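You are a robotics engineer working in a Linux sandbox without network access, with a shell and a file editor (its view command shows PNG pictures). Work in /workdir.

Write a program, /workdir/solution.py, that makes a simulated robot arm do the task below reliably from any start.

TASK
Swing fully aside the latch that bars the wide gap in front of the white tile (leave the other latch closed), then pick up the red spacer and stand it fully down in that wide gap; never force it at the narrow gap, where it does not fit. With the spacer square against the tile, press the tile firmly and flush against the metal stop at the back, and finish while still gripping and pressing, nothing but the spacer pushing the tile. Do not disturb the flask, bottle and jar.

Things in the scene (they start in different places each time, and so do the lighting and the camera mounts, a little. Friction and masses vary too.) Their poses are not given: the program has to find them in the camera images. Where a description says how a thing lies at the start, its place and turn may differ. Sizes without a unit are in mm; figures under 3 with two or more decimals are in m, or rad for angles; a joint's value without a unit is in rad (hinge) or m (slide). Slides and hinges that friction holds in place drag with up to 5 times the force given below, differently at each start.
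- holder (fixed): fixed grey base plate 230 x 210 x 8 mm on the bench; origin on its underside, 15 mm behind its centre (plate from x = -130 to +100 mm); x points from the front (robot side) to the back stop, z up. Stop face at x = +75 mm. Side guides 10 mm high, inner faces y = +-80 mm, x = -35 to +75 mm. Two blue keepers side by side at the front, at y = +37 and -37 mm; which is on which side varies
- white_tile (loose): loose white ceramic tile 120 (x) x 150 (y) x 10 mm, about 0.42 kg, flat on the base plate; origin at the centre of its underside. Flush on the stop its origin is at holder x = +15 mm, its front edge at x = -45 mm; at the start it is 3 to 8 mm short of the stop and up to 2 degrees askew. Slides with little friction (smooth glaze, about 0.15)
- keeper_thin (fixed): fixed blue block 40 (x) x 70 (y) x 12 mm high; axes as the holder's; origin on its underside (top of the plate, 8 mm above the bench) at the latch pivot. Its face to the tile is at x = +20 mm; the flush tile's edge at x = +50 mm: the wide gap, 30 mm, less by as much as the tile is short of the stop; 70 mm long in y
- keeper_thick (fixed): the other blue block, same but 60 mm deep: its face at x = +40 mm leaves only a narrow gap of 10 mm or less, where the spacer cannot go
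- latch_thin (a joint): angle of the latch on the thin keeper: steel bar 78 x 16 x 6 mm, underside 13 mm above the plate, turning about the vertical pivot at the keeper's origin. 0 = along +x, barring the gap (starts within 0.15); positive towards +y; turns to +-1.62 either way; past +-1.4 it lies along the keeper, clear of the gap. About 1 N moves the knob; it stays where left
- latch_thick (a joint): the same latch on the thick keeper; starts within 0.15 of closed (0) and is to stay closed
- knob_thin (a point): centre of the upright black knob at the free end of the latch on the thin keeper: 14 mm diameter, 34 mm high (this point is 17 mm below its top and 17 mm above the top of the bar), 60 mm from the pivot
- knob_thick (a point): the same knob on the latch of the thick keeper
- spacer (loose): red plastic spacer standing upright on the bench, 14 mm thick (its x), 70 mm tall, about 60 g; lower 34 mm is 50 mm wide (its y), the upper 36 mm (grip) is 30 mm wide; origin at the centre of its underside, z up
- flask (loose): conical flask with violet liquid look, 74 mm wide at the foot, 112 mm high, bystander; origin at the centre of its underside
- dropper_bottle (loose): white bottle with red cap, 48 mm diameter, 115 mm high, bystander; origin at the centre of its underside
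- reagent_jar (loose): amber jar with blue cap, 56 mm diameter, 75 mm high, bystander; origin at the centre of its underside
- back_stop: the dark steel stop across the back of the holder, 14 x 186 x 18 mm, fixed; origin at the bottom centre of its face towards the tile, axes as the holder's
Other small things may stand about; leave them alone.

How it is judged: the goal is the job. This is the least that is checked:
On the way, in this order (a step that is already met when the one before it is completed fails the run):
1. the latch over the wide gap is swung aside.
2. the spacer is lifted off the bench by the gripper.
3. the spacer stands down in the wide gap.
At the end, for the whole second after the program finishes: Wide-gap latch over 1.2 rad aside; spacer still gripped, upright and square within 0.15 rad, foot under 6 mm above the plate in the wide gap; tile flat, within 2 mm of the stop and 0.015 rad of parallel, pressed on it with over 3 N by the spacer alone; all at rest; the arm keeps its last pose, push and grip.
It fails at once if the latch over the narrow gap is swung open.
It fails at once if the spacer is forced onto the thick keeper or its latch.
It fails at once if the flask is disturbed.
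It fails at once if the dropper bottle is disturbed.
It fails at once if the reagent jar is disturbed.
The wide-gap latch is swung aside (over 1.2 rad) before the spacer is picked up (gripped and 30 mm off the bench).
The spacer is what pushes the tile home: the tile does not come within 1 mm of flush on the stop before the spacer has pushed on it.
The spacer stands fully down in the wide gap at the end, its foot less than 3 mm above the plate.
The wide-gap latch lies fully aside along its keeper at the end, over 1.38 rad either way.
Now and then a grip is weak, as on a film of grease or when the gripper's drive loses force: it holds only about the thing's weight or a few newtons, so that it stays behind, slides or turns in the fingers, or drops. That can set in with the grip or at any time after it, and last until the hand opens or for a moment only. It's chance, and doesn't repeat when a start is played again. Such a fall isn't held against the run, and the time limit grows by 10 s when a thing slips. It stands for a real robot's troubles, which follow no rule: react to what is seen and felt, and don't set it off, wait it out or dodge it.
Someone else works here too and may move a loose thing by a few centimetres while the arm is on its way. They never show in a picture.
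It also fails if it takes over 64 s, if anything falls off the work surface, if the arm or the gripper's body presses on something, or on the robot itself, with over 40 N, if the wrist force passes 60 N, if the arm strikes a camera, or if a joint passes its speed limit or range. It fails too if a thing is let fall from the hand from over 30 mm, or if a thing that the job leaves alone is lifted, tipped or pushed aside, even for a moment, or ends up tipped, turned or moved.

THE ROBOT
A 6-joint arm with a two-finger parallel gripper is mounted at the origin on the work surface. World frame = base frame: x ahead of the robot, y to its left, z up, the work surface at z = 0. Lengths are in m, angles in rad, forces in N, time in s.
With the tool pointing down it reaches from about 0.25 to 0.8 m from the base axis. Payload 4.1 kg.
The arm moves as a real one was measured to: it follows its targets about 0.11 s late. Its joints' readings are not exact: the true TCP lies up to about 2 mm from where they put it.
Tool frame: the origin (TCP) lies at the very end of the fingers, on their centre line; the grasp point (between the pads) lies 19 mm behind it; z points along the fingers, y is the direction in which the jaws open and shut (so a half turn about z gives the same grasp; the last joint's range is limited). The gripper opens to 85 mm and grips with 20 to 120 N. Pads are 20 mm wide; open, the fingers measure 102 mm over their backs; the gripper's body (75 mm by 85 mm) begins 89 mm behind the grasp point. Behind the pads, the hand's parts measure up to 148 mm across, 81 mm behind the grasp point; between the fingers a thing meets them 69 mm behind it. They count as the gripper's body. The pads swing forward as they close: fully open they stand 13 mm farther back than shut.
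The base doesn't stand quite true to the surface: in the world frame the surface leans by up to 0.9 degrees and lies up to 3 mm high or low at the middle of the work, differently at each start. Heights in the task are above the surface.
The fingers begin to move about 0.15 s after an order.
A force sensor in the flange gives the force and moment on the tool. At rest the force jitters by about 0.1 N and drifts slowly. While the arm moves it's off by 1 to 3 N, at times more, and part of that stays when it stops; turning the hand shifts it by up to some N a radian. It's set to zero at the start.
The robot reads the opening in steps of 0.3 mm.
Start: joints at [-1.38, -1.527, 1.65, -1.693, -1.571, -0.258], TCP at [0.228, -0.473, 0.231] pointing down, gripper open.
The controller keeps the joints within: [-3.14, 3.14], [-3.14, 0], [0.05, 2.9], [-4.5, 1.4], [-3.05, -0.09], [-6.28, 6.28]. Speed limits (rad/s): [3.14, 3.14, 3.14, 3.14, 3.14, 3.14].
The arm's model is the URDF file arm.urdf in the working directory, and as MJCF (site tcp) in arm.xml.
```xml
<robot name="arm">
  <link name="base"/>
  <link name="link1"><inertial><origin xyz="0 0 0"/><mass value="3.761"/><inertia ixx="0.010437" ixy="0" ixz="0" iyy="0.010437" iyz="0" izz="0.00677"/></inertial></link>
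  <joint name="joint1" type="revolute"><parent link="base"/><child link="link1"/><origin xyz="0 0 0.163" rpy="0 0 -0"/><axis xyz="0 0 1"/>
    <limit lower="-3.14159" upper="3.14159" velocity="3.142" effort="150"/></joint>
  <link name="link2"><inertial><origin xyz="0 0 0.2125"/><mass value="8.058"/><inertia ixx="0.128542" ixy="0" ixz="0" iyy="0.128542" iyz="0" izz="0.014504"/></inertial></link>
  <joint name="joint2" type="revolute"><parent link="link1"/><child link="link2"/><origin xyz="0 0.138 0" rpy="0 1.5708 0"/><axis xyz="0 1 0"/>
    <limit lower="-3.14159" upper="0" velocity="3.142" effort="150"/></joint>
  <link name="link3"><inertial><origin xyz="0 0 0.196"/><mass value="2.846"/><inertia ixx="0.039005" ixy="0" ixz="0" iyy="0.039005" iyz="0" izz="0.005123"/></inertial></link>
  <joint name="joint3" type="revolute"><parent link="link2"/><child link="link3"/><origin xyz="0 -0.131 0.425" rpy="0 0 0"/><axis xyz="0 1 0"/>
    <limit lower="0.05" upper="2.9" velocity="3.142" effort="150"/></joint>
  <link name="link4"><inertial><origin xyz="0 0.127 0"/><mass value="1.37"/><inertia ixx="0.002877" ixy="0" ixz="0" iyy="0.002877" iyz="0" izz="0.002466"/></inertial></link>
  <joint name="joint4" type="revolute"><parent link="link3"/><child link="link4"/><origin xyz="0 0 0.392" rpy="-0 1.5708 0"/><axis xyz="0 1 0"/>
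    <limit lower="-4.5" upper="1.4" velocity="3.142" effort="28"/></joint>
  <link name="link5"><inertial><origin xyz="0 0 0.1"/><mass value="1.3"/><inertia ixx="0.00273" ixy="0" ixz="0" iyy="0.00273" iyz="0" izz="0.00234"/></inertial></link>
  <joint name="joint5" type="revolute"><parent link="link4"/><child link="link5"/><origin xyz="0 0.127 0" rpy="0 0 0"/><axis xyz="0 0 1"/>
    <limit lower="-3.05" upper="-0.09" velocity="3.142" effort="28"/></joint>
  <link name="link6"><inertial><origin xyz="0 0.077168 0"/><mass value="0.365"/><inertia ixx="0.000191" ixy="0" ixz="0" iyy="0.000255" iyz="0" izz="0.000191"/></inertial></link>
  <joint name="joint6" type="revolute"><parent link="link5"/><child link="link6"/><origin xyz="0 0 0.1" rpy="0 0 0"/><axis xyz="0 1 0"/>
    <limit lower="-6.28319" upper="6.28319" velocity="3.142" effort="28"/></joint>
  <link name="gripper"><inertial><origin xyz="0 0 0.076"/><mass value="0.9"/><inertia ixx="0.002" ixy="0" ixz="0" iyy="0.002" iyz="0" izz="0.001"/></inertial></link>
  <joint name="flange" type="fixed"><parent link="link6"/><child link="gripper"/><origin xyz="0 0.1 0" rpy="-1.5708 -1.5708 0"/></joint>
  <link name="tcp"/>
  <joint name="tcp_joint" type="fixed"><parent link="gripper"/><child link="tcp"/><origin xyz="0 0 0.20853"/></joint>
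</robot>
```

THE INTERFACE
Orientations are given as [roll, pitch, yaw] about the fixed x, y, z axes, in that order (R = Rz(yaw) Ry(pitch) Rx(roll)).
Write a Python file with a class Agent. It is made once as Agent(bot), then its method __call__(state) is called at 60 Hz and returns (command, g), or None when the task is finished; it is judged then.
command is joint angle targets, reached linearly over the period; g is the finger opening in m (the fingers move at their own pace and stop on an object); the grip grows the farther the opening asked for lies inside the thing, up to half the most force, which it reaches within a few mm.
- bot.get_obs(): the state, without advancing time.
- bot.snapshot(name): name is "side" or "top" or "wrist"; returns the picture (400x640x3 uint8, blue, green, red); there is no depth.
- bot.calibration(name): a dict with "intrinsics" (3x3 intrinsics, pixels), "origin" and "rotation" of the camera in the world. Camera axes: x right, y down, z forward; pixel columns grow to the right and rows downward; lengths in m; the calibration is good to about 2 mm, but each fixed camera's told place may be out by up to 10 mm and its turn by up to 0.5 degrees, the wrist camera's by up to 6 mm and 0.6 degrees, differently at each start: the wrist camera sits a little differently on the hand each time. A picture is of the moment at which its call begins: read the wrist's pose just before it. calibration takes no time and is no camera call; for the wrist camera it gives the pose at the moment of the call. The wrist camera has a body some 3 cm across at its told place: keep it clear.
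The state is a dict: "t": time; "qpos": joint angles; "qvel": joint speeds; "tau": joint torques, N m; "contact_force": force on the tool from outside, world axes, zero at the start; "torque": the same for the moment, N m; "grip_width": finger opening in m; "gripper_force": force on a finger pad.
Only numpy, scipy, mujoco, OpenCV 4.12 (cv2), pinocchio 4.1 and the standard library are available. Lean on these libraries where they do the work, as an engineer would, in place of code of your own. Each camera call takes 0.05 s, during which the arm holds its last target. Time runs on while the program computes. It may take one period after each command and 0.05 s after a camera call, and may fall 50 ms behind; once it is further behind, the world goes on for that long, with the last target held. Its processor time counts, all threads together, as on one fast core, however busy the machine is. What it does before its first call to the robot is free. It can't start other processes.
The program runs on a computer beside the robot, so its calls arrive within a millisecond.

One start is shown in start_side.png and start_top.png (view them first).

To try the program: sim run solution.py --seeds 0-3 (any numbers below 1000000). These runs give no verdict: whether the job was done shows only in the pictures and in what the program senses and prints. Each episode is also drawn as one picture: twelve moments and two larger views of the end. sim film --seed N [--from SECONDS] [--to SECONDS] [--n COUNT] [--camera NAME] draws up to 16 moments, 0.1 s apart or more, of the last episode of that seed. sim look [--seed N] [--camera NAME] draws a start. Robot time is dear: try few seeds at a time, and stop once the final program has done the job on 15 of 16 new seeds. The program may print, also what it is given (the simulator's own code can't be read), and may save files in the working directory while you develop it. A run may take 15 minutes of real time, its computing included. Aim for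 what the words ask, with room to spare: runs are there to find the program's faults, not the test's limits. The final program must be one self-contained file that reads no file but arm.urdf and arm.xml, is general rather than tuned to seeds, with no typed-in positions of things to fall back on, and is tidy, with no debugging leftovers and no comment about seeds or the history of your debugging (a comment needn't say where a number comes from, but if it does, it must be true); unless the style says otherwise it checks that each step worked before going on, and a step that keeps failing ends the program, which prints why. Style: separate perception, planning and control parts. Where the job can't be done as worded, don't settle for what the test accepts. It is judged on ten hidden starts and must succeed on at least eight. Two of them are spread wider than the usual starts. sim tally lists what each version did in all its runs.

View /workdir/start_side.png

View /workdir/start_top.png

```bash
cd /workdir; ls -la; cat arm.xml; sim --help; nproc; python -V
```

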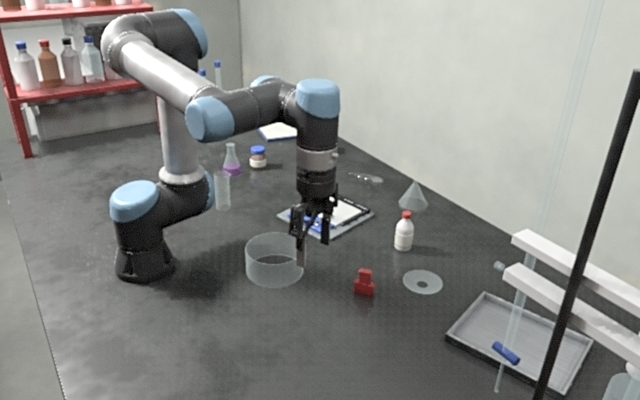

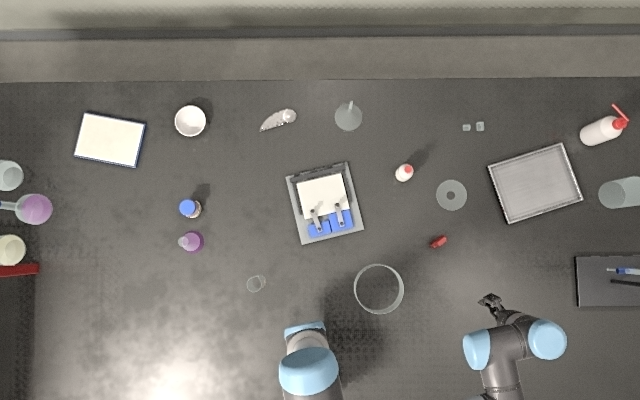

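```text
total 684
drwxr-xr-x  3 agent agent   4096 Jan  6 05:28 .
drwxr-xr-x 23 root  root    4096 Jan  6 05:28 ..
-rw-r--r--  1 agent agent   2854 Jan  1  1970 arm.urdf
-rw-r--r--  1 agent agent   1909 Jan  1  1970 arm.xml
drwxr-xr-x  2 agent agent   4096 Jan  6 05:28 pics
-rw-r--r--  1 agent agent 344815 Jan  1  1970 start_side.png
-rw-r--r--  1 agent agent 331142 Jan  1  1970 start_top.png
<mujoco model="arm">
  <compiler angle="radian" eulerseq="XYZ"/>
  <worldbody>
    <body name="link1" pos="0 0 0.163" euler="0 0 -0">
      <joint name="joint1" axis="0 0 1" range="-3.14159 3.14159" armature="2.92"/>
      <inertial pos="0 0 0" mass="3.761" fullinertia="0.010437 0.010437 0.00677 0 0 0"/>
      <body name="link2" pos="0 0.138 0" euler="0 1.5708 0">
        <joint name="joint2" axis="0 1 0" range="-3.14159 0" armature="2.92"/>
        <inertial pos="0 0 0.2125" mass="8.058" fullinertia="0.128542 0.128542 0.014504 0 0 0"/>
        <body name="link3" pos="0 -0.131 0.425" euler="0 0 0">
          <joint name="joint3" axis="0 1 0" range="0.05 2.9" armature="2.59"/>
          <inertial pos="0 0 0.196" mass="2.846" fullinertia="0.039005 0.039005 0.005123 0 0 0"/>
          <body name="link4" pos="0 0 0.392" euler="-0 1.5708 0">
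            <joint name="joint4" axis="0 1 0" range="-4.5 1.4" armature="0.303"/>
            <inertial pos="0 0.127 0" mass="1.37" fullinertia="0.002877 0.002877 0.002466 0 0 0"/>
            <body name="link5" pos="0 0.127 0" euler="0 0 0">
              <joint name="joint5" axis="0 0 1" range="-3.05 -0.09" armature="0.298"/>
              <inertial pos="0 0 0.1" mass="1.3" fullinertia="0.00273 0.00273 0.00234 0 0 0"/>
              <body name="link6" pos="0 0 0.1" euler="0 0 0">
                <joint name="joint6" axis="0 1 0" range="-6.28319 6.28319" armature="0.292"/>
                <inertial pos="0 0.077168 0" mass="0.365" fullinertia="0.000191 0.000255 0.000191 0 0 0"/>
                <body name="gripper" pos="0 0.1 0" euler="-1.5708 -1.5708 0">
                  <inertial pos="0 0 0.076" mass="0.9" diaginertia="0.002 0.002 0.001"/>
                  <site name="tcp" pos="0 0 0.20853"/>
                </body>
              </body>
            </body>
          </body>
        </body>
      </body>
    </body>
  </worldbody>
</mujoco>usage: sim [-h] {run,look,film,tally} ...

positional arguments:
  {run,look,film,tally}

options:
  -h, --help            show this help message and exit
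4
Python 3.13.15
```

```bash
cd /workdir; sim run --help; sim look --help; sim film --help; for s in 1 2 3 4 5 6; do sim look --seed $s --camera top; done; sim look --seed 1 --camera wrist; ls pics
```

```text
usage: sim run [-h] [--seeds SEEDS] [--film] program

positional arguments:
  program

options:
  -h, --help     show this help message and exit
  --seeds SEEDS
  --film
usage: sim look [-h] [--seed SEED] [--camera CAMERA]

options:
  -h, --help       show this help message and exit
  --seed SEED
  --camera CAMERA
usage: sim film [-h] [--seed SEED] [--from START] [--to STOP] [--n N]
                [--camera CAMERA]

options:
  -h, --help       show this help message and exit
  --seed SEED
  --from START
  --to STOP
  --n N
  --camera CAMERA
picture: /workdir/pics/look_1.png
picture: /workdir/pics/look_2.png
picture: /workdir/pics/look_3.png
picture: /workdir/pics/look_4.png
picture: /workdir/pics/look_5.png
picture: /workdir/pics/look_6.png
picture: /workdir/pics/look_7.png
look_1.png
look_2.png
look_3.png
look_4.png
look_5.png
look_6.png
look_7.png
```

```bash
cd /workdir; python -c "
import cv2,numpy as np
I=[cv2.imread(f'pics/look_{i}.png') for i in range(1,8)]
print([i.shape for i in I])
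cv2.imwrite('m.png',np.vstack([np.hstack(I[0:2]),np.hstack(I[2:4]),np.hstack(I[4:6])]))"
```

View /workdir/m.png

View /workdir/pics/look_7.png

```text
[(400, 640, 3), (400, 640, 3), (400, 640, 3), (400, 640, 3), (400, 640, 3), (400, 640, 3), (400, 640, 3)]
```

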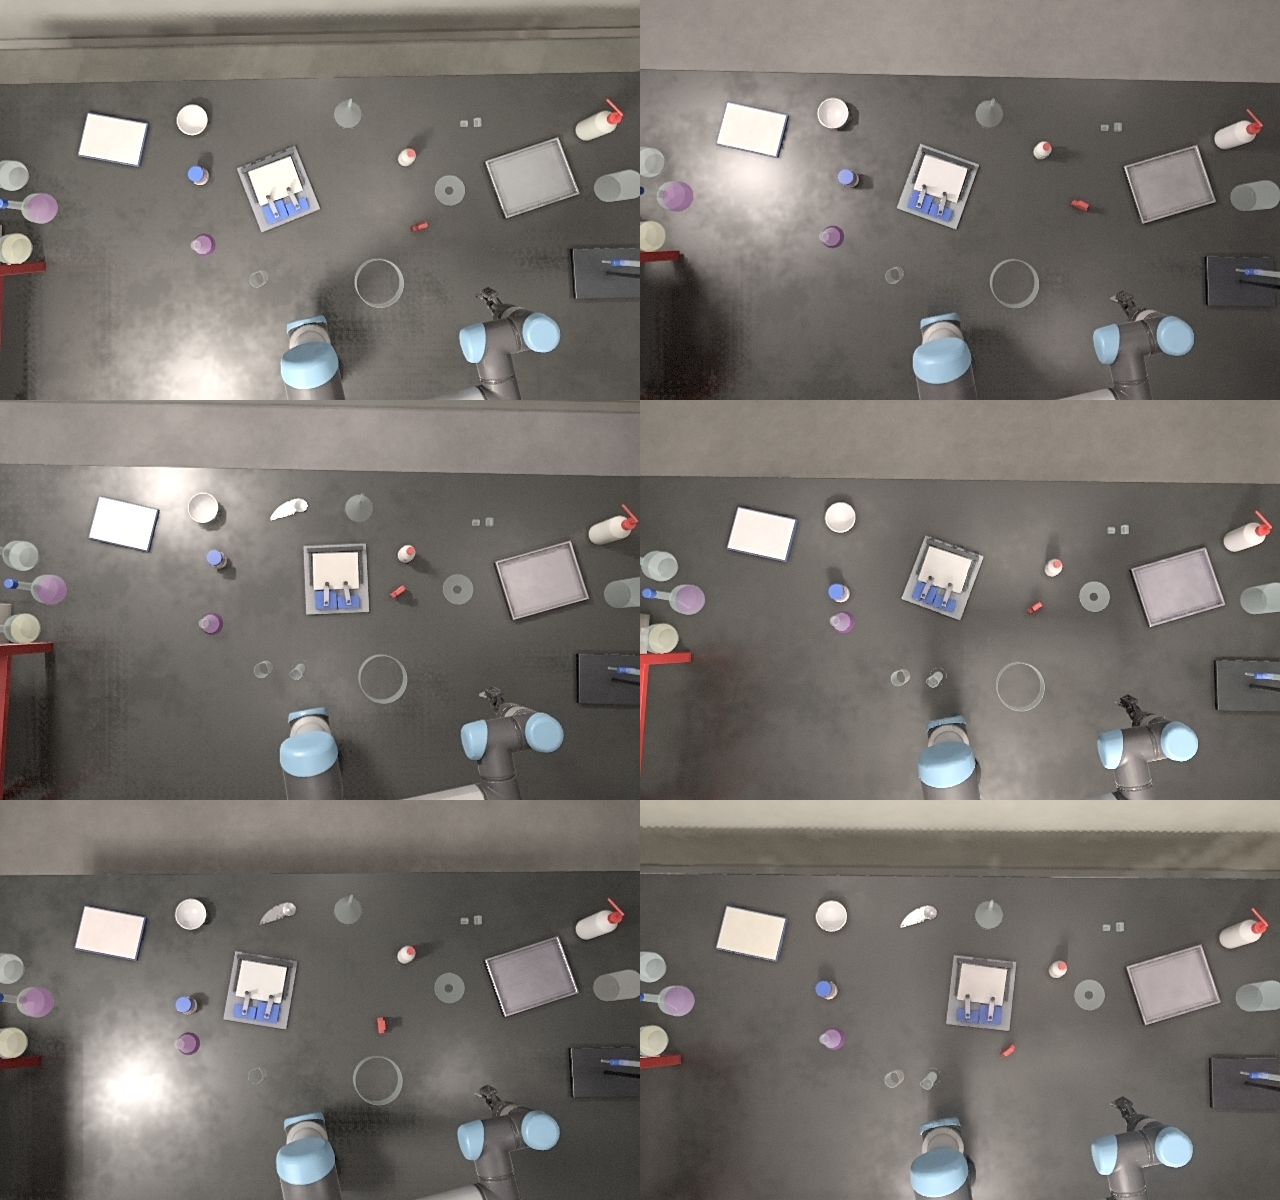

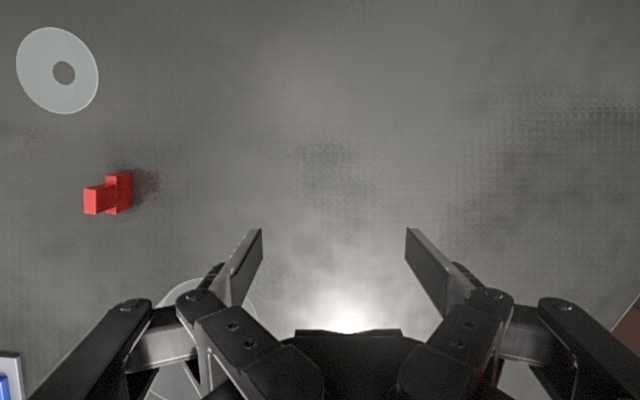

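```bash
cd /workdir; mkdir -p dev data; cat > dev/p0.py <<'E'
import numpy as np, mujoco
np.set_printoptions(precision=4,suppress=True)
class Agent:
    def __init__(s,bot): s.bot=bot
    def __call__(s,st):
        print(st)
        for n in ['top','side','wrist']: print(n,s.bot.calibration(n))
        m=mujoco.MjModel.from_xml_path('arm.xml');d=mujoco.MjData(m);d.qpos[:]=st['qpos'];mujoco.mj_kinematics(m,d)
        R=d.site_xmat[0].reshape(3,3);p=d.site_xpos[0];c=s.bot.calibration('wrist')
        print(R,p,R.T@(np.array(c['origin'])-p),R.T@np.array(c['rotation']))
        import os;print(os.getcwd(),__file__)
E
time sim run dev/p0.py --seeds 1-2
```

```text
seed 1: ran (1.3 s)
  peaks (forces smoothed over 0.04 s; joint_speed as a share of its limit): {'wrist_N': 0.03, 'joint_speed': 0.0}
  printed:
    {'t': 0.0, 'qpos': array([-1.3801, -1.5271,  1.6496, -1.6932, -1.5708, -0.2581]), 'qvel': array([-0.0002,  0.    , -0.0008,  0.0004,  0.0007,  0.0005]), 'tau': array([  0.3187, -24.7922, -22.9423,  -2.5377,   0.0407,   0.0263]), 'contact_force': array([0., 0., 0.]), 'torque': array([0.0047, 0.0032, 0.0018]), 'gripper_force': 0.0, 'grip_width': 0.08527299999999999}
    top {'intrinsics': array([[479.1386,   0.    , 322.3799],
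           [  0.    , 479.1386, 197.2712],
           [  0.    ,   0.    ,   1.    ]]), 'origin': array([ 0.4377, -0.0107,  1.5986]), 'rotation': array([-3.065 ,  0.0052, -1.5909])}
    side {'intrinsics': array([[531.274 ,   0.    , 318.7078],
           [  0.    , 531.274 , 195.6557],
           [  0.    ,   0.    ,   1.    ]]), 'origin': array([-0.2599, -1.216 ,  0.8394]), 'rotation': array([-2.0687,  0.0345, -0.6214])}
    wrist {'intrinsics': array([[309.16  ,   0.    , 320.7003],
           [  0.    , 309.16  , 196.7735],
           [  0.    ,   0.    ,   1.    ]]), 'origin': array([ 0.2674, -0.5266,  0.4203]), 'rotation': array([ 2.9207, -0.0002, -2.6933])}
    [[ 0.4339 -0.901  -0.    ]
     [-0.901  -0.4339  0.0001]
     [-0.0001 -0.     -1.    ]] [ 0.2278 -0.473   0.2311] [ 0.0654 -0.0124 -0.1892] [ 1.2677 -2.6314  2.6932]
    /workdir /workdir/dev/p0.py
seed 2: ran (1.3 s)
  peaks (forces smoothed over 0.04 s; joint_speed as a share of its limit): {'wrist_N': 0.02, 'joint_speed': 0.0}
  printed:
    {'t': 0.0, 'qpos': array([-1.3801, -1.5271,  1.6496, -1.6932, -1.5708, -0.2581]), 'qvel': array([-0.0006, -0.0008,  0.0003,  0.0012, -0.    , -0.0007]), 'tau': array([ -0.2414, -24.4834, -22.9931,  -2.5564,  -0.0164,  -0.0204]), 'contact_force': array([0., 0., 0.]), 'torque': array([-0.0001,  0.0007,  0.0005]), 'gripper_force': 0.0, 'grip_width': 0.08527299999999999}
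    top {'intrinsics': array([[479.1386,   0.    , 322.3799],
           [  0.    , 479.1386, 197.2712],
           [  0.    ,   0.    ,   1.    ]]), 'origin': array([ 0.4285, -0.0137,  1.6061]), 'rotation': array([-3.0505, -0.0083, -1.5569])}
    side {'intrinsics': array([[531.274 ,   0.    , 318.7078],
           [  0.    , 531.274 , 195.6557],
           [  0.    ,   0.    ,   1.    ]]), 'origin': array([-0.2751, -1.2191,  0.8355]), 'rotation': array([-2.0558, -0.0076, -0.6172])}
    wrist {'intrinsics': array([[309.16  ,   0.    , 320.7003],
           [  0.    , 309.16  , 196.7735],
           [  0.    ,   0.    ,   1.    ]]), 'origin': array([ 0.2674, -0.5265,  0.4203]), 'rotation': array([ 2.9207, -0.0002, -2.6933])}
    [[ 0.4339 -0.901  -0.0001]
     [-0.901  -0.4339  0.0001]
     [-0.0001 -0.     -1.    ]] [ 0.2278 -0.473   0.2311] [ 0.0654 -0.0124 -0.1892] [ 1.2678 -2.6314  2.6931]
    /workdir /workdir/dev/p0.py
2 run

real	0m2.054s
user	0m0.026s
sys	0m0.004s
```

```bash
cd /workdir; cat > dev/p1.py <<'E'
import numpy as np, mujoco, cv2, pickle, time
from scipy.spatial.transform import Rotation as Ro
np.set_printoptions(precision=4,suppress=True)
m=mujoco.MjModel.from_xml_path('arm.xml');d=mujoco.MjData(m)
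def fk(q):
    d.qpos[:]=q;mujoco.mj_kinematics(m,d);return d.site_xpos[0].copy(),d.site_xmat[0].reshape(3,3).copy()
def ik(p,R,q):
    q=q.copy();J=np.zeros((6,6))
    for i in range(20):
        a,B=fk(q);e=np.r_[p-a,Ro.from_matrix(R@B.T).as_rotvec()]
        if abs(e).max()<1e-6:break
        mujoco.mj_comPos(m,d);mujoco.mj_jacSite(m,d,J[:3],J[3:],0);q+=np.linalg.solve(J,e)
    return q
def down(y): return Ro.from_euler('xyz',[np.pi,0,y]).as_matrix()
class Agent:
    def __init__(s,bot): s.bot=bot;s.g=s.run();s.w=.085;s.log=[];s.tr=[]
    def __call__(s,st):
        s.st=st;s.tr.append((st,getattr(s,'q',st['qpos']).copy()));return next(s.g,None)
    def snap(s,n,tag):
        c=s.bot.calibration(n);st=s.bot.get_obs();im=s.bot.snapshot(n);s.log.append(dict(n=n,tag=tag,c=c,st=st,im=im));return im,c
    def move(s,p,y,T):
        p0,R0=fk(s.q);y0=np.arctan2(R0[1,0],R0[0,0]);N=int(T*60)
        for i in range(1,N+1):
            u=i/N;u=u**3*(10-15*u+6*u*u);s.q=ik(p0+u*(np.array(p)-p0),down(y0+u*(y-y0)),s.q);yield s.q,s.w
        for i in range(24): yield s.q,s.w
    def run(s):
        s.q=s.st['qpos'].copy()
        im,c=s.snap('top','top');s.snap('side','side');s.snap('wrist','start')
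        def back(uv,z):
            r=Ro.from_euler('xyz',c['rotation']).apply(np.linalg.solve(c['intrinsics'],[*uv,1]));return c['origin']+r*(z-c['origin'][2])/r[2]
        f=im.astype(int);b,g,r=f[...,0],f[...,1],f[...,2]
        def blobs(M,z):
            n,l,st,ce=cv2.connectedComponentsWithStats(cv2.morphologyEx(M.astype(np.uint8),cv2.MORPH_CLOSE,np.ones((3,3))))
            return sorted([(st[i,4],back(ce[i],z)) for i in range(1,n)],key=lambda a:-a[0])
        B=[p for a,p in blobs((b-g>45)&(b-r>50),.02) if .3<p[0]<.75 and -.2<p[1]<.25 and a>30];H=np.mean(B[:2],0)
        S=[p for a,p in blobs((r-g>45)&(r-b>45),.04) if .3<p[0]<.65 and -.5<p[1]<.1][0]
        print(B,S)
        yield from s.move([H[0],H[1],.17],0,2);s.snap('wrist','h0')
        yield from s.move([H[0]-.01,H[1],.10],0,1);s.snap('wrist','h1')
        yield from s.move([H[0]+.04,H[1],.10],1.57,1.4);s.snap('wrist','h2')
        yield from s.move([H[0]+.04,H[1],.10],-1.57,2.4);s.snap('wrist','h3')
        s.w=.03
        yield from s.move([H[0]+.04,H[1],.17],-1.57,.8);s.snap('wrist','h4')
        s.w=.045
        yield from s.move([S[0],S[1],.17],-1.57,1.4);s.snap('wrist','s0')
        yield from s.move([S[0],S[1],.13],0,1.4);s.snap('wrist','s1');s.snap('top','top2');s.snap('side','side2')
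        pickle.dump((s.log,s.tr),open(f'data/d{int(time.time()*10)%100000000}.pkl','wb'))
E
time sim run dev/p1.py --seeds 1-3; ls data; python -c "
import pickle,glob,cv2,numpy as np
for k,f in enumerate(sorted(glob.glob('data/d*'))):
    L,_=pickle.load(open(f,'rb'));I=[l['im'] for l in L[3:]]
    cv2.imwrite(f'm{k}.png',np.vstack([np.hstack(I[i:i+3]) for i in (0,3,6)]))"
```

View /workdir/m0.png

View /workdir/m1.png

```text
seed 1: ran (15.1 s)
  peaks (forces smoothed over 0.04 s; joint_speed as a share of its limit): {'wrist_N': 1.64, 'joint_speed': 0.77}
  printed:
    [array([0.5203, 0.1221, 0.02  ])] [ 0.4566 -0.3182  0.04  ]
seed 2: ran (15.1 s)
  peaks (forces smoothed over 0.04 s; joint_speed as a share of its limit): {'wrist_N': 1.81, 'joint_speed': 0.77}; upsets: ['spacer was moved 19 mm at 11.1 s']
  printed:
    [array([0.5416, 0.0891, 0.02  ])] [ 0.5547 -0.4119  0.04  ]
seed 3: ran (15.1 s)
  peaks (forces smoothed over 0.04 s; joint_speed as a share of its limit): {'wrist_N': 0.99, 'joint_speed': 0.77}; upsets: ['spacer was moved 25 mm at 1.2 s']
  printed:
    [array([ 0.5338, -0.0531,  0.02  ]), array([0.5369, 0.004 , 0.02  ]), array([ 0.534 , -0.1122,  0.02  ])] [ 0.5691 -0.2526  0.04  ]
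seed 1 drawn, picture: /workdir/pics/film_5_1.png
seed 2 drawn, picture: /workdir/pics/film_5_2.png
seed 3 drawn, picture: /workdir/pics/film_5_3.png
3 run
d92134694.pkl
d92134697.pkl
d92134703.pkl

real	0m19.566s
user	0m0.026s
sys	0m0.004s
```

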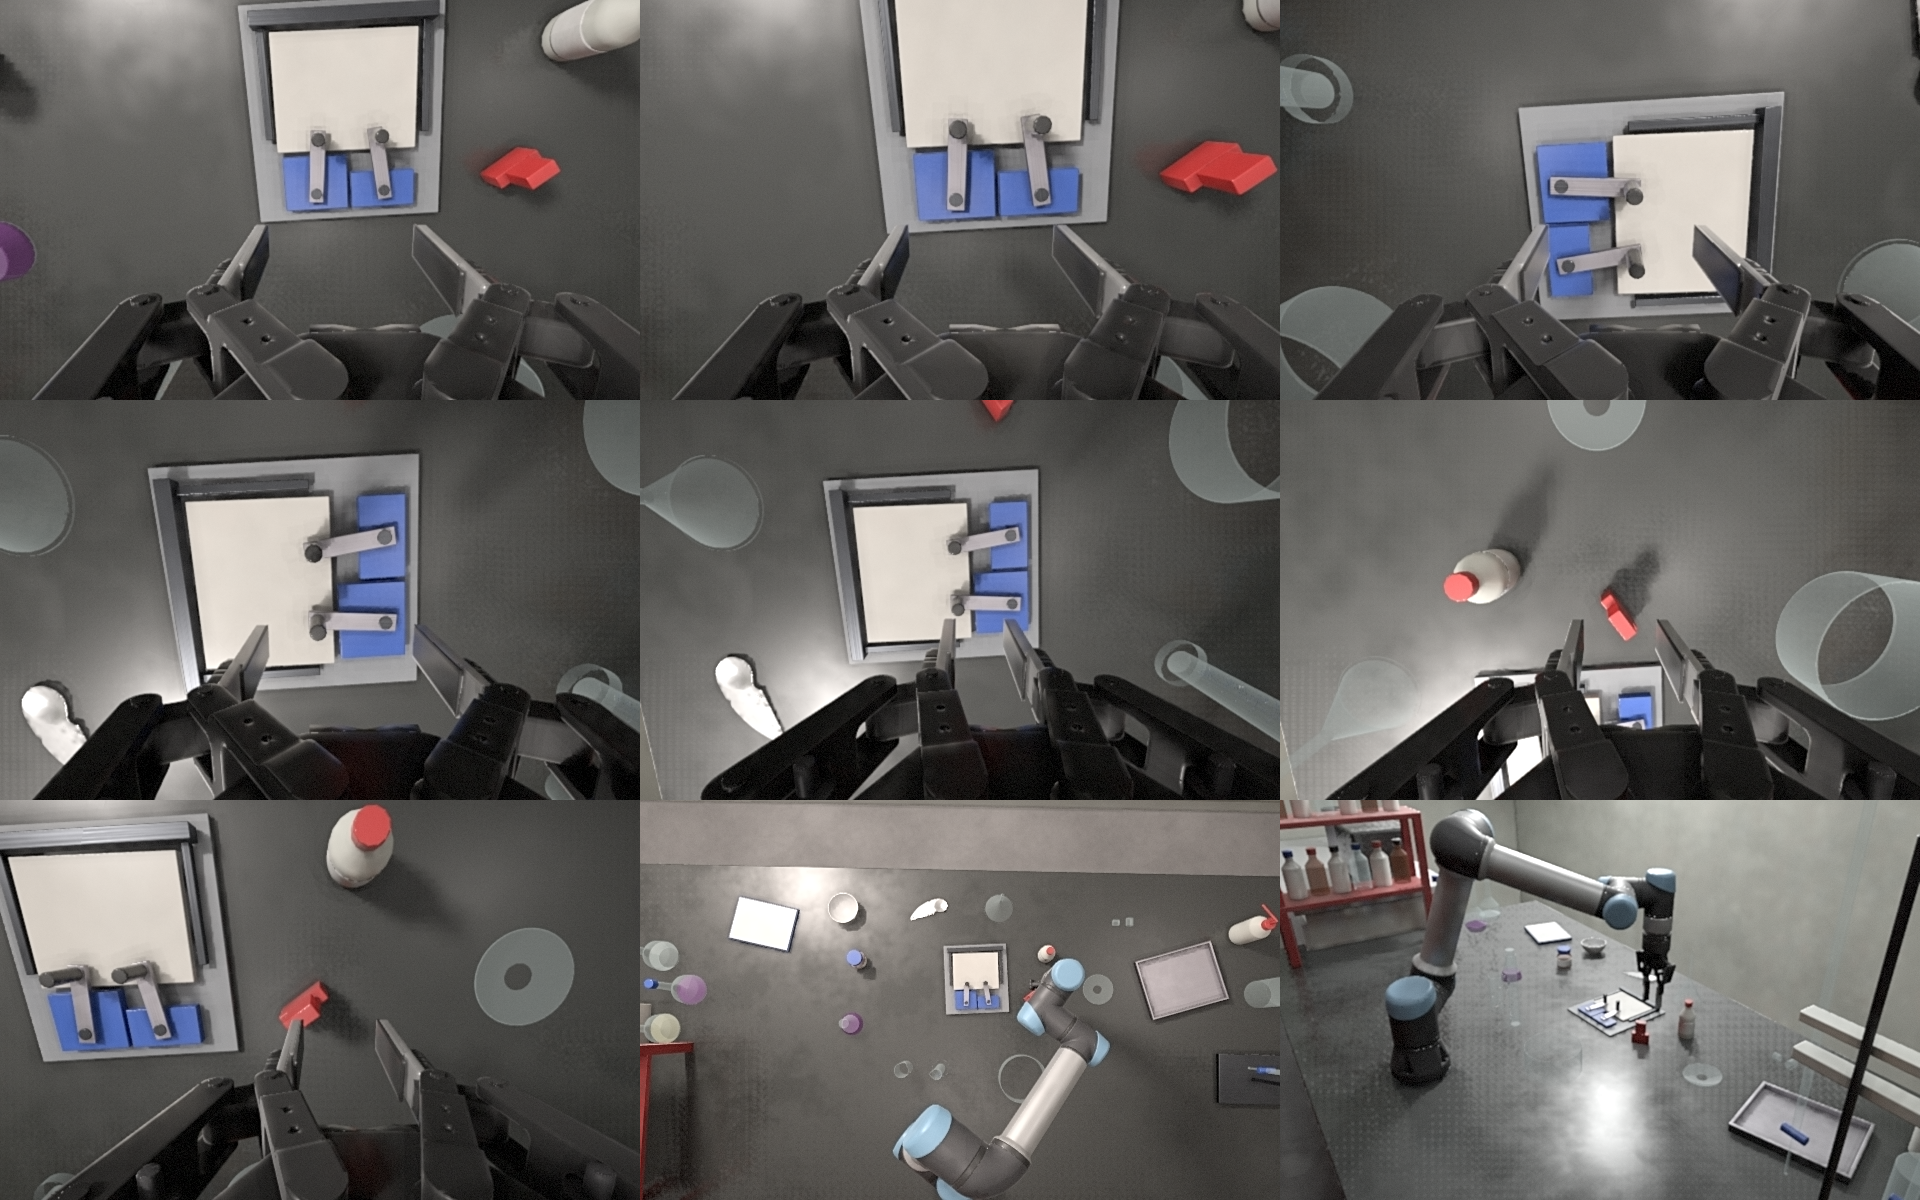

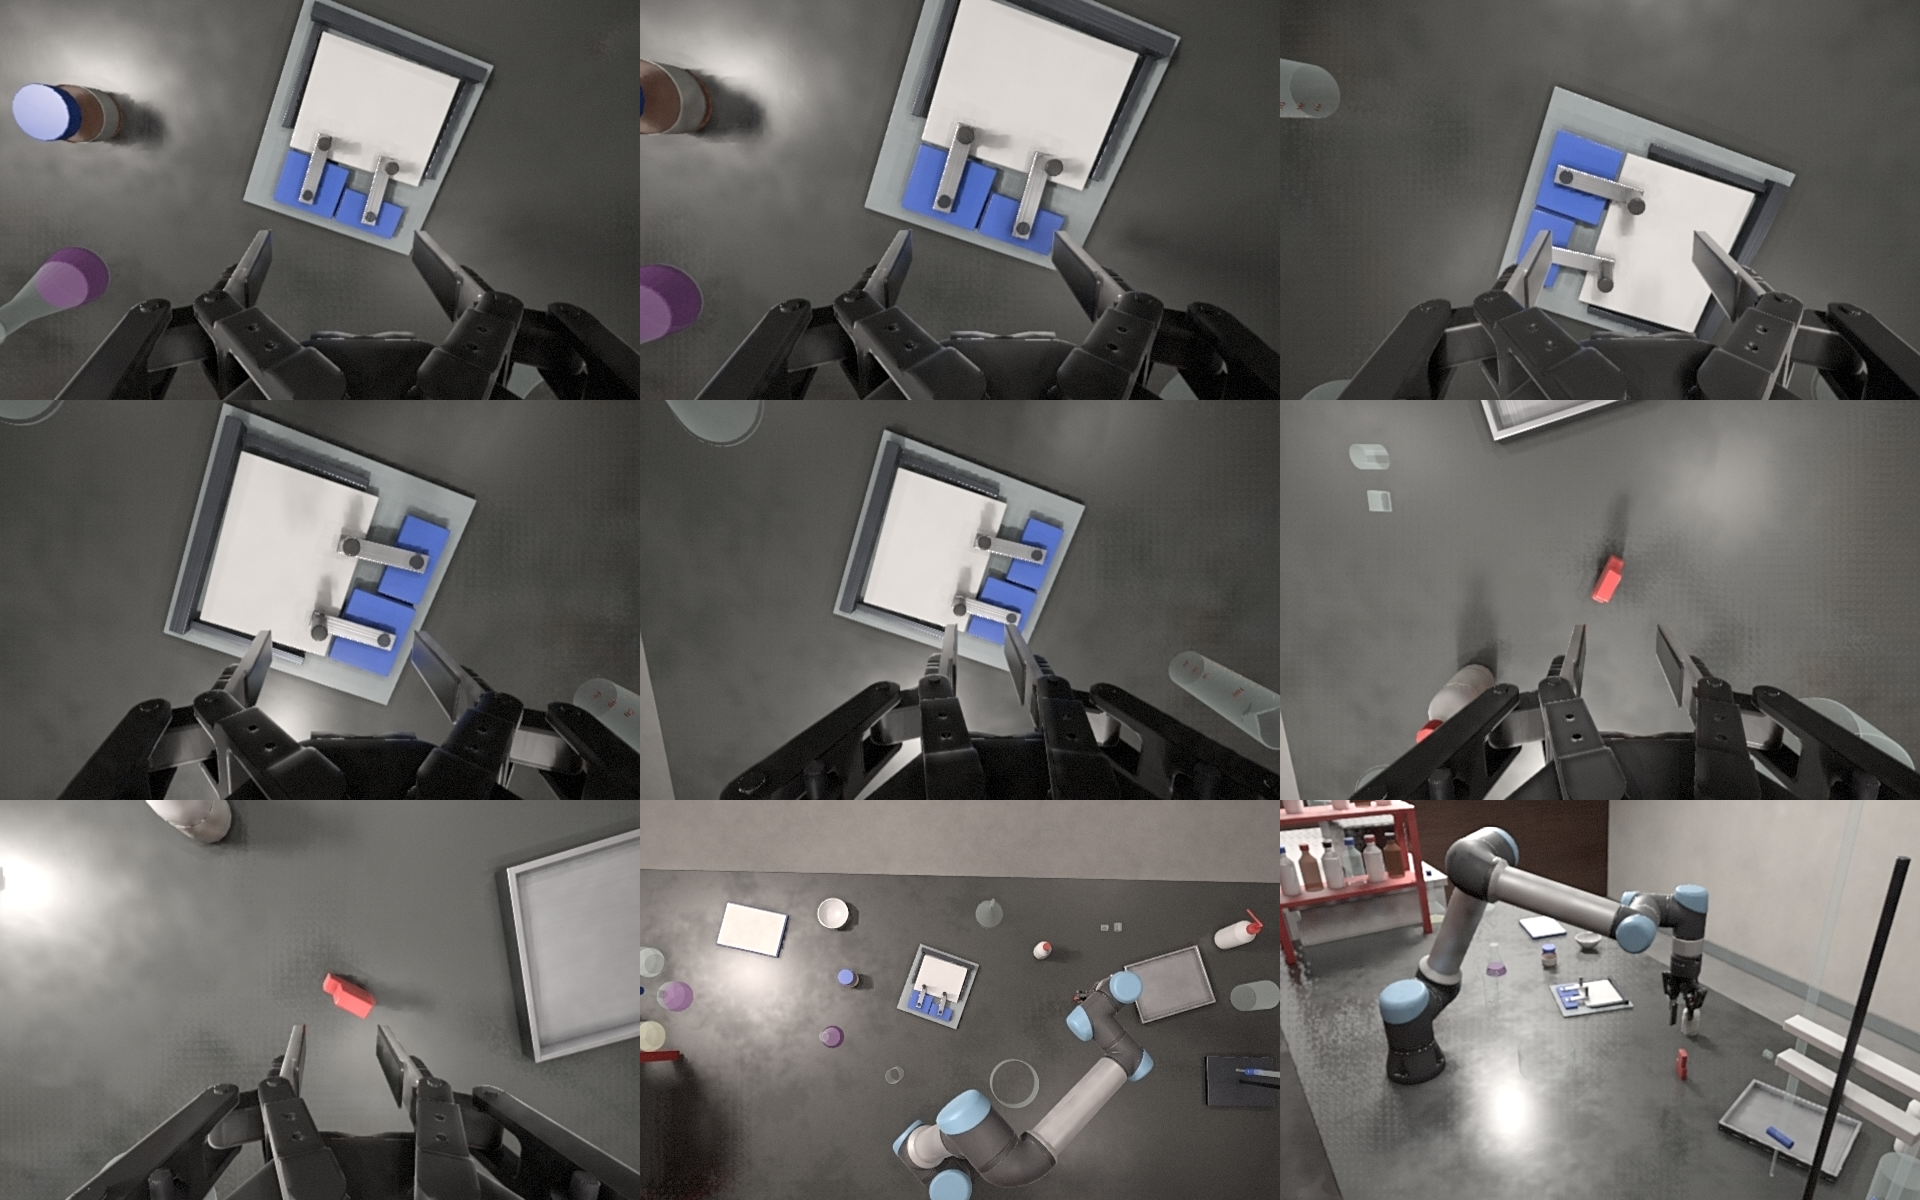

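```bash
cd /workdir; cat > dev/v.py <<'E'
import pickle,glob,cv2,numpy as np,sys
sys.path.insert(0,'dev');from p1 import *
F=sorted(glob.glob('data/d*'));rows=[]
for k,f in enumerate(F):
    L,T=pickle.load(open(f,'rb'));D={l['tag']:l for l in L}
    rows.append(np.hstack([cv2.resize(D['h3']['im'][40:300,140:460],None,fx=2.5,fy=2.5,interpolation=cv2.INTER_CUBIC),cv2.resize(D['s1']['im'][140:270,260:420],None,fx=5,fy=5,interpolation=cv2.INTER_CUBIC)]))
    if k==0:
        for st,q in T[::15]:
            print('%.2f'%st['t'],(fk(st['qpos'])[0]-fk(q)[0])*1e3,st['contact_force'],st['torque'],st['grip_width'])
cv2.imwrite('m.png',np.vstack(rows))
E
python dev/v.py
```

View /workdir/m.png

```text
0.00 [0. 0. 0.] [0. 0. 0.] [-0.0037  0.0006  0.0028] 0.08527299999999999
0.40 [-3.4935 -5.0965  0.6727] [-0.4754 -0.7633 -0.561 ] [-0.0656  0.0458 -0.0035] 0.085004
0.65 [-13.6244 -20.0068   2.6328] [-0.3521 -0.9594  0.0693] [-0.1164  0.0812 -0.0006] 0.085004
0.90 [-23.4789 -35.0744   4.7514] [-0.1295  1.3878 -1.9737] [-0.0819  0.0664 -0.0079] 0.085004
1.15 [-28.4224 -43.1159   5.9021] [-1.5508  0.1093 -1.1713] [-0.0238  0.0324 -0.0098] 0.085004
1.40 [-26.8295 -40.8759   5.616 ] [-0.5617 -0.7697 -1.2174] [ 0.046  -0.0112 -0.0102] 0.085004
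1.65 [-19.1809 -28.9262   4.0221] [-2.3936  0.6686  0.1963] [ 0.1113 -0.0436 -0.0035] 0.085004
1.90 [ -8.4827 -12.5092   1.6856] [-0.7489 -0.4521 -2.2819] [ 0.1106 -0.0489 -0.0044] 0.085004
2.15 [-0.8256 -1.0669  0.109 ] [-1.678  -0.1512 -0.349 ] [ 0.0456 -0.0146 -0.0068] 0.085004
2.40 [-0.0017 -0.0111  0.01  ] [-2.0284  0.0602 -0.3428] [ 0.0086  0.028  -0.0016] 0.085004
2.70 [ 0.0958 -0.0005  0.5648] [-2.0476  0.044  -1.0482] [ 0.0164  0.0272 -0.002 ] 0.085004
2.95 [ 1.3823 -0.0526  8.8981] [-1.5954 -0.1302 -0.7582] [ 0.0129  0.0114 -0.0034] 0.085004
3.20 [ 1.9932 -0.0412 13.1157] [-1.1505 -0.2526 -0.5109] [ 0.0134  0.008  -0.0014] 0.085004
3.45 [0.8152 0.0103 6.112 ] [-1.9415  0.0081 -0.9849] [ 0.0097  0.028  -0.002 ] 0.085004
3.70 [-0.0122 -0.0013  0.1484] [-1.8953 -0.2666 -1.0855] [ 0.0102  0.0284 -0.0039] 0.085004
3.95 [-0.0072 -0.0157 -0.0071] [-1.5941 -0.0773 -0.9766] [ 0.0151  0.0269 -0.0046] 0.085004
4.25 [-0.8992  0.0566  0.0196] [-1.5659  0.0832 -0.6605] [ 0.014   0.0357 -0.0023] 0.085004
4.50 [-4.3273 -0.0054  0.0274] [-2.2925  0.1378 -0.718 ] [ 0.006   0.05   -0.0151] 0.085004
4.75 [-6.6847  0.0174  0.0204] [-1.3014 -0.3452 -1.1043] [ 0.0011  0.0375 -0.0042] 0.085004
5.00 [-5.9231 -0.0018  0.0195] [-1.8128 -1.5759 -1.2767] [-0.0045  0.0148  0.0104] 0.085004
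5.25 [-2.6318 -0.0108  0.0322] [-1.6266 -2.7078 -0.2993] [-0.0107  0.0079  0.0186] 0.085004
5.50 [-0.1312 -0.0227 -0.0119] [-1.9546 -1.7777 -0.9585] [-0.0188  0.0204  0.0181] 0.085004
5.75 [ 0.0009  0.0025 -0.0166] [-1.4071 -1.3406 -0.6354] [-0.015   0.0165  0.0132] 0.085004
6.05 [0.0141 0.0019 0.0212] [-1.5871 -1.4483 -0.4734] [-0.0113  0.0113  0.0144] 0.085004
6.30 [ 0.0004 -0.0159 -0.0222] [-1.9449 -1.5897 -0.0968] [-0.0124  0.0222  0.0073] 0.085004
6.55 [-0.0024 -0.0152 -0.0166] [-2.7753 -0.8581 -1.0275] [-0.0101  0.0362  0.0165] 0.085004
6.80 [ 0.0043  0.0042 -0.0087] [-1.8277 -0.866  -1.6816] [-0.0058  0.0322  0.0082] 0.085004
7.05 [-0.0081 -0.0181  0.0078] [-0.6044 -0.0783 -0.4802] [0.0078 0.0298 0.004 ] 0.085004
7.30 [-0.0067  0.01   -0.0062] [-1.1324 -0.1382 -1.668 ] [ 0.0227  0.0239 -0.0029] 0.085004
7.55 [-0.0068 -0.0171 -0.0221] [-0.0201 -0.8117 -2.0383] [ 0.0068  0.0131 -0.0092] 0.085004
7.80 [ 0.0093 -0.0082  0.0169] [-0.7632 -2.6064 -0.1378] [ 0.0035 -0.0015 -0.0028] 0.085004
8.05 [ 0.0058 -0.0179 -0.0033] [ 0.2295 -1.1578 -0.3533] [ 0.004  -0.0061 -0.0024] 0.085004
8.30 [ 0.0111  0.0062 -0.0063] [-0.203  -0.651  -0.3771] [ 0.0056 -0.0063 -0.005 ] 0.085004
8.55 [ 0.0004  0.0124 -0.0032] [-0.0544 -1.2244 -1.0266] [ 0.0082 -0.0075  0.0069] 0.085004
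8.85 [ 0.0018  0.0011 -1.0439] [-0.0213 -1.0366 -1.0979] [ 0.0081  0.0063 -0.0033] 0.085004
9.10 [ -0.1594   0.0408 -13.93  ] [ 1.5177 -0.4048 -1.7515] [ 0.009  -0.0119  0.0012] 0.05649
9.35 [  0.1458  -0.0399 -12.8607] [-0.5419 -0.7055 -0.3627] [0.0049 0.0011 0.0035] 0.030128
9.60 [ 0.1569 -0.057  -0.7162] [-0.1161 -0.8151 -0.199 ] [ 0.0044 -0.0001 -0.0007] 0.030128
9.85 [-0.0101  0.0108 -0.0186] [ 0.2955 -0.4858 -0.7923] [ 0.0043 -0.0056  0.0027] 0.030128
10.15 [0.0728 2.0142 0.0092] [ 0.2408 -0.4851 -0.9037] [ 0.0448 -0.0074  0.001 ] 0.030128
10.40 [ 0.4888 16.6143  0.0251] [-0.0265  1.4105 -1.3911] [ 0.1281 -0.007  -0.0035] 0.044923
10.65 [ 1.0309 29.4661  0.0577] [-1.7972 -0.0456 -3.2102] [ 0.0794 -0.0054  0.0048] 0.044923
10.90 [ 1.0897 28.9155  0.0616] [-0.7778 -1.4558 -0.9711] [-0.0405  0.0046 -0.0027] 0.044923
11.15 [ 0.5054 15.3195 -0.03  ] [ 0.4538 -2.0873 -1.4776] [-0.107  -0.0095 -0.0025] 0.044923
11.40 [-0.0097  1.4415 -0.0745] [ 0.059  -0.8091 -1.2783] [-0.0622  0.0025 -0.0023] 0.044923
11.65 [-0.0095 -0.038  -0.0097] [-0.2737 -0.3044 -1.1255] [ 0.008  -0.0075 -0.0012] 0.044923
11.95 [ 0.0002 -0.0226  0.1367] [ 0.0638 -0.3016 -1.4006] [ 0.0114 -0.0004 -0.0045] 0.044923
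12.20 [ 0.0155 -0.0155  2.3029] [-0.5882 -0.6299 -0.2114] [ 0.0076 -0.0035 -0.0073] 0.044923
12.45 [ 0.0226 -0.0028  4.8537] [ 0.9792 -0.4752 -1.2138] [ 0.0066 -0.0089  0.0014] 0.044923
12.70 [-0.0043 -0.0195  5.3053] [-0.1408  1.5202 -1.2404] [ 0.0125  0.0111 -0.005 ] 0.044923
12.95 [ 0.0098 -0.016   3.298 ] [ 0.7682  0.7138 -0.4925] [0.0097 0.0123 0.0033] 0.044923
13.20 [-0.0343  0.0301  0.5442] [-1.3304  0.1353 -0.6025] [ 0.0067  0.0157 -0.0075] 0.044923
13.45 [-0.0019  0.0017  0.0173] [-1.349   0.0712 -0.9871] [ 0.0092  0.0269 -0.0022] 0.044923
```

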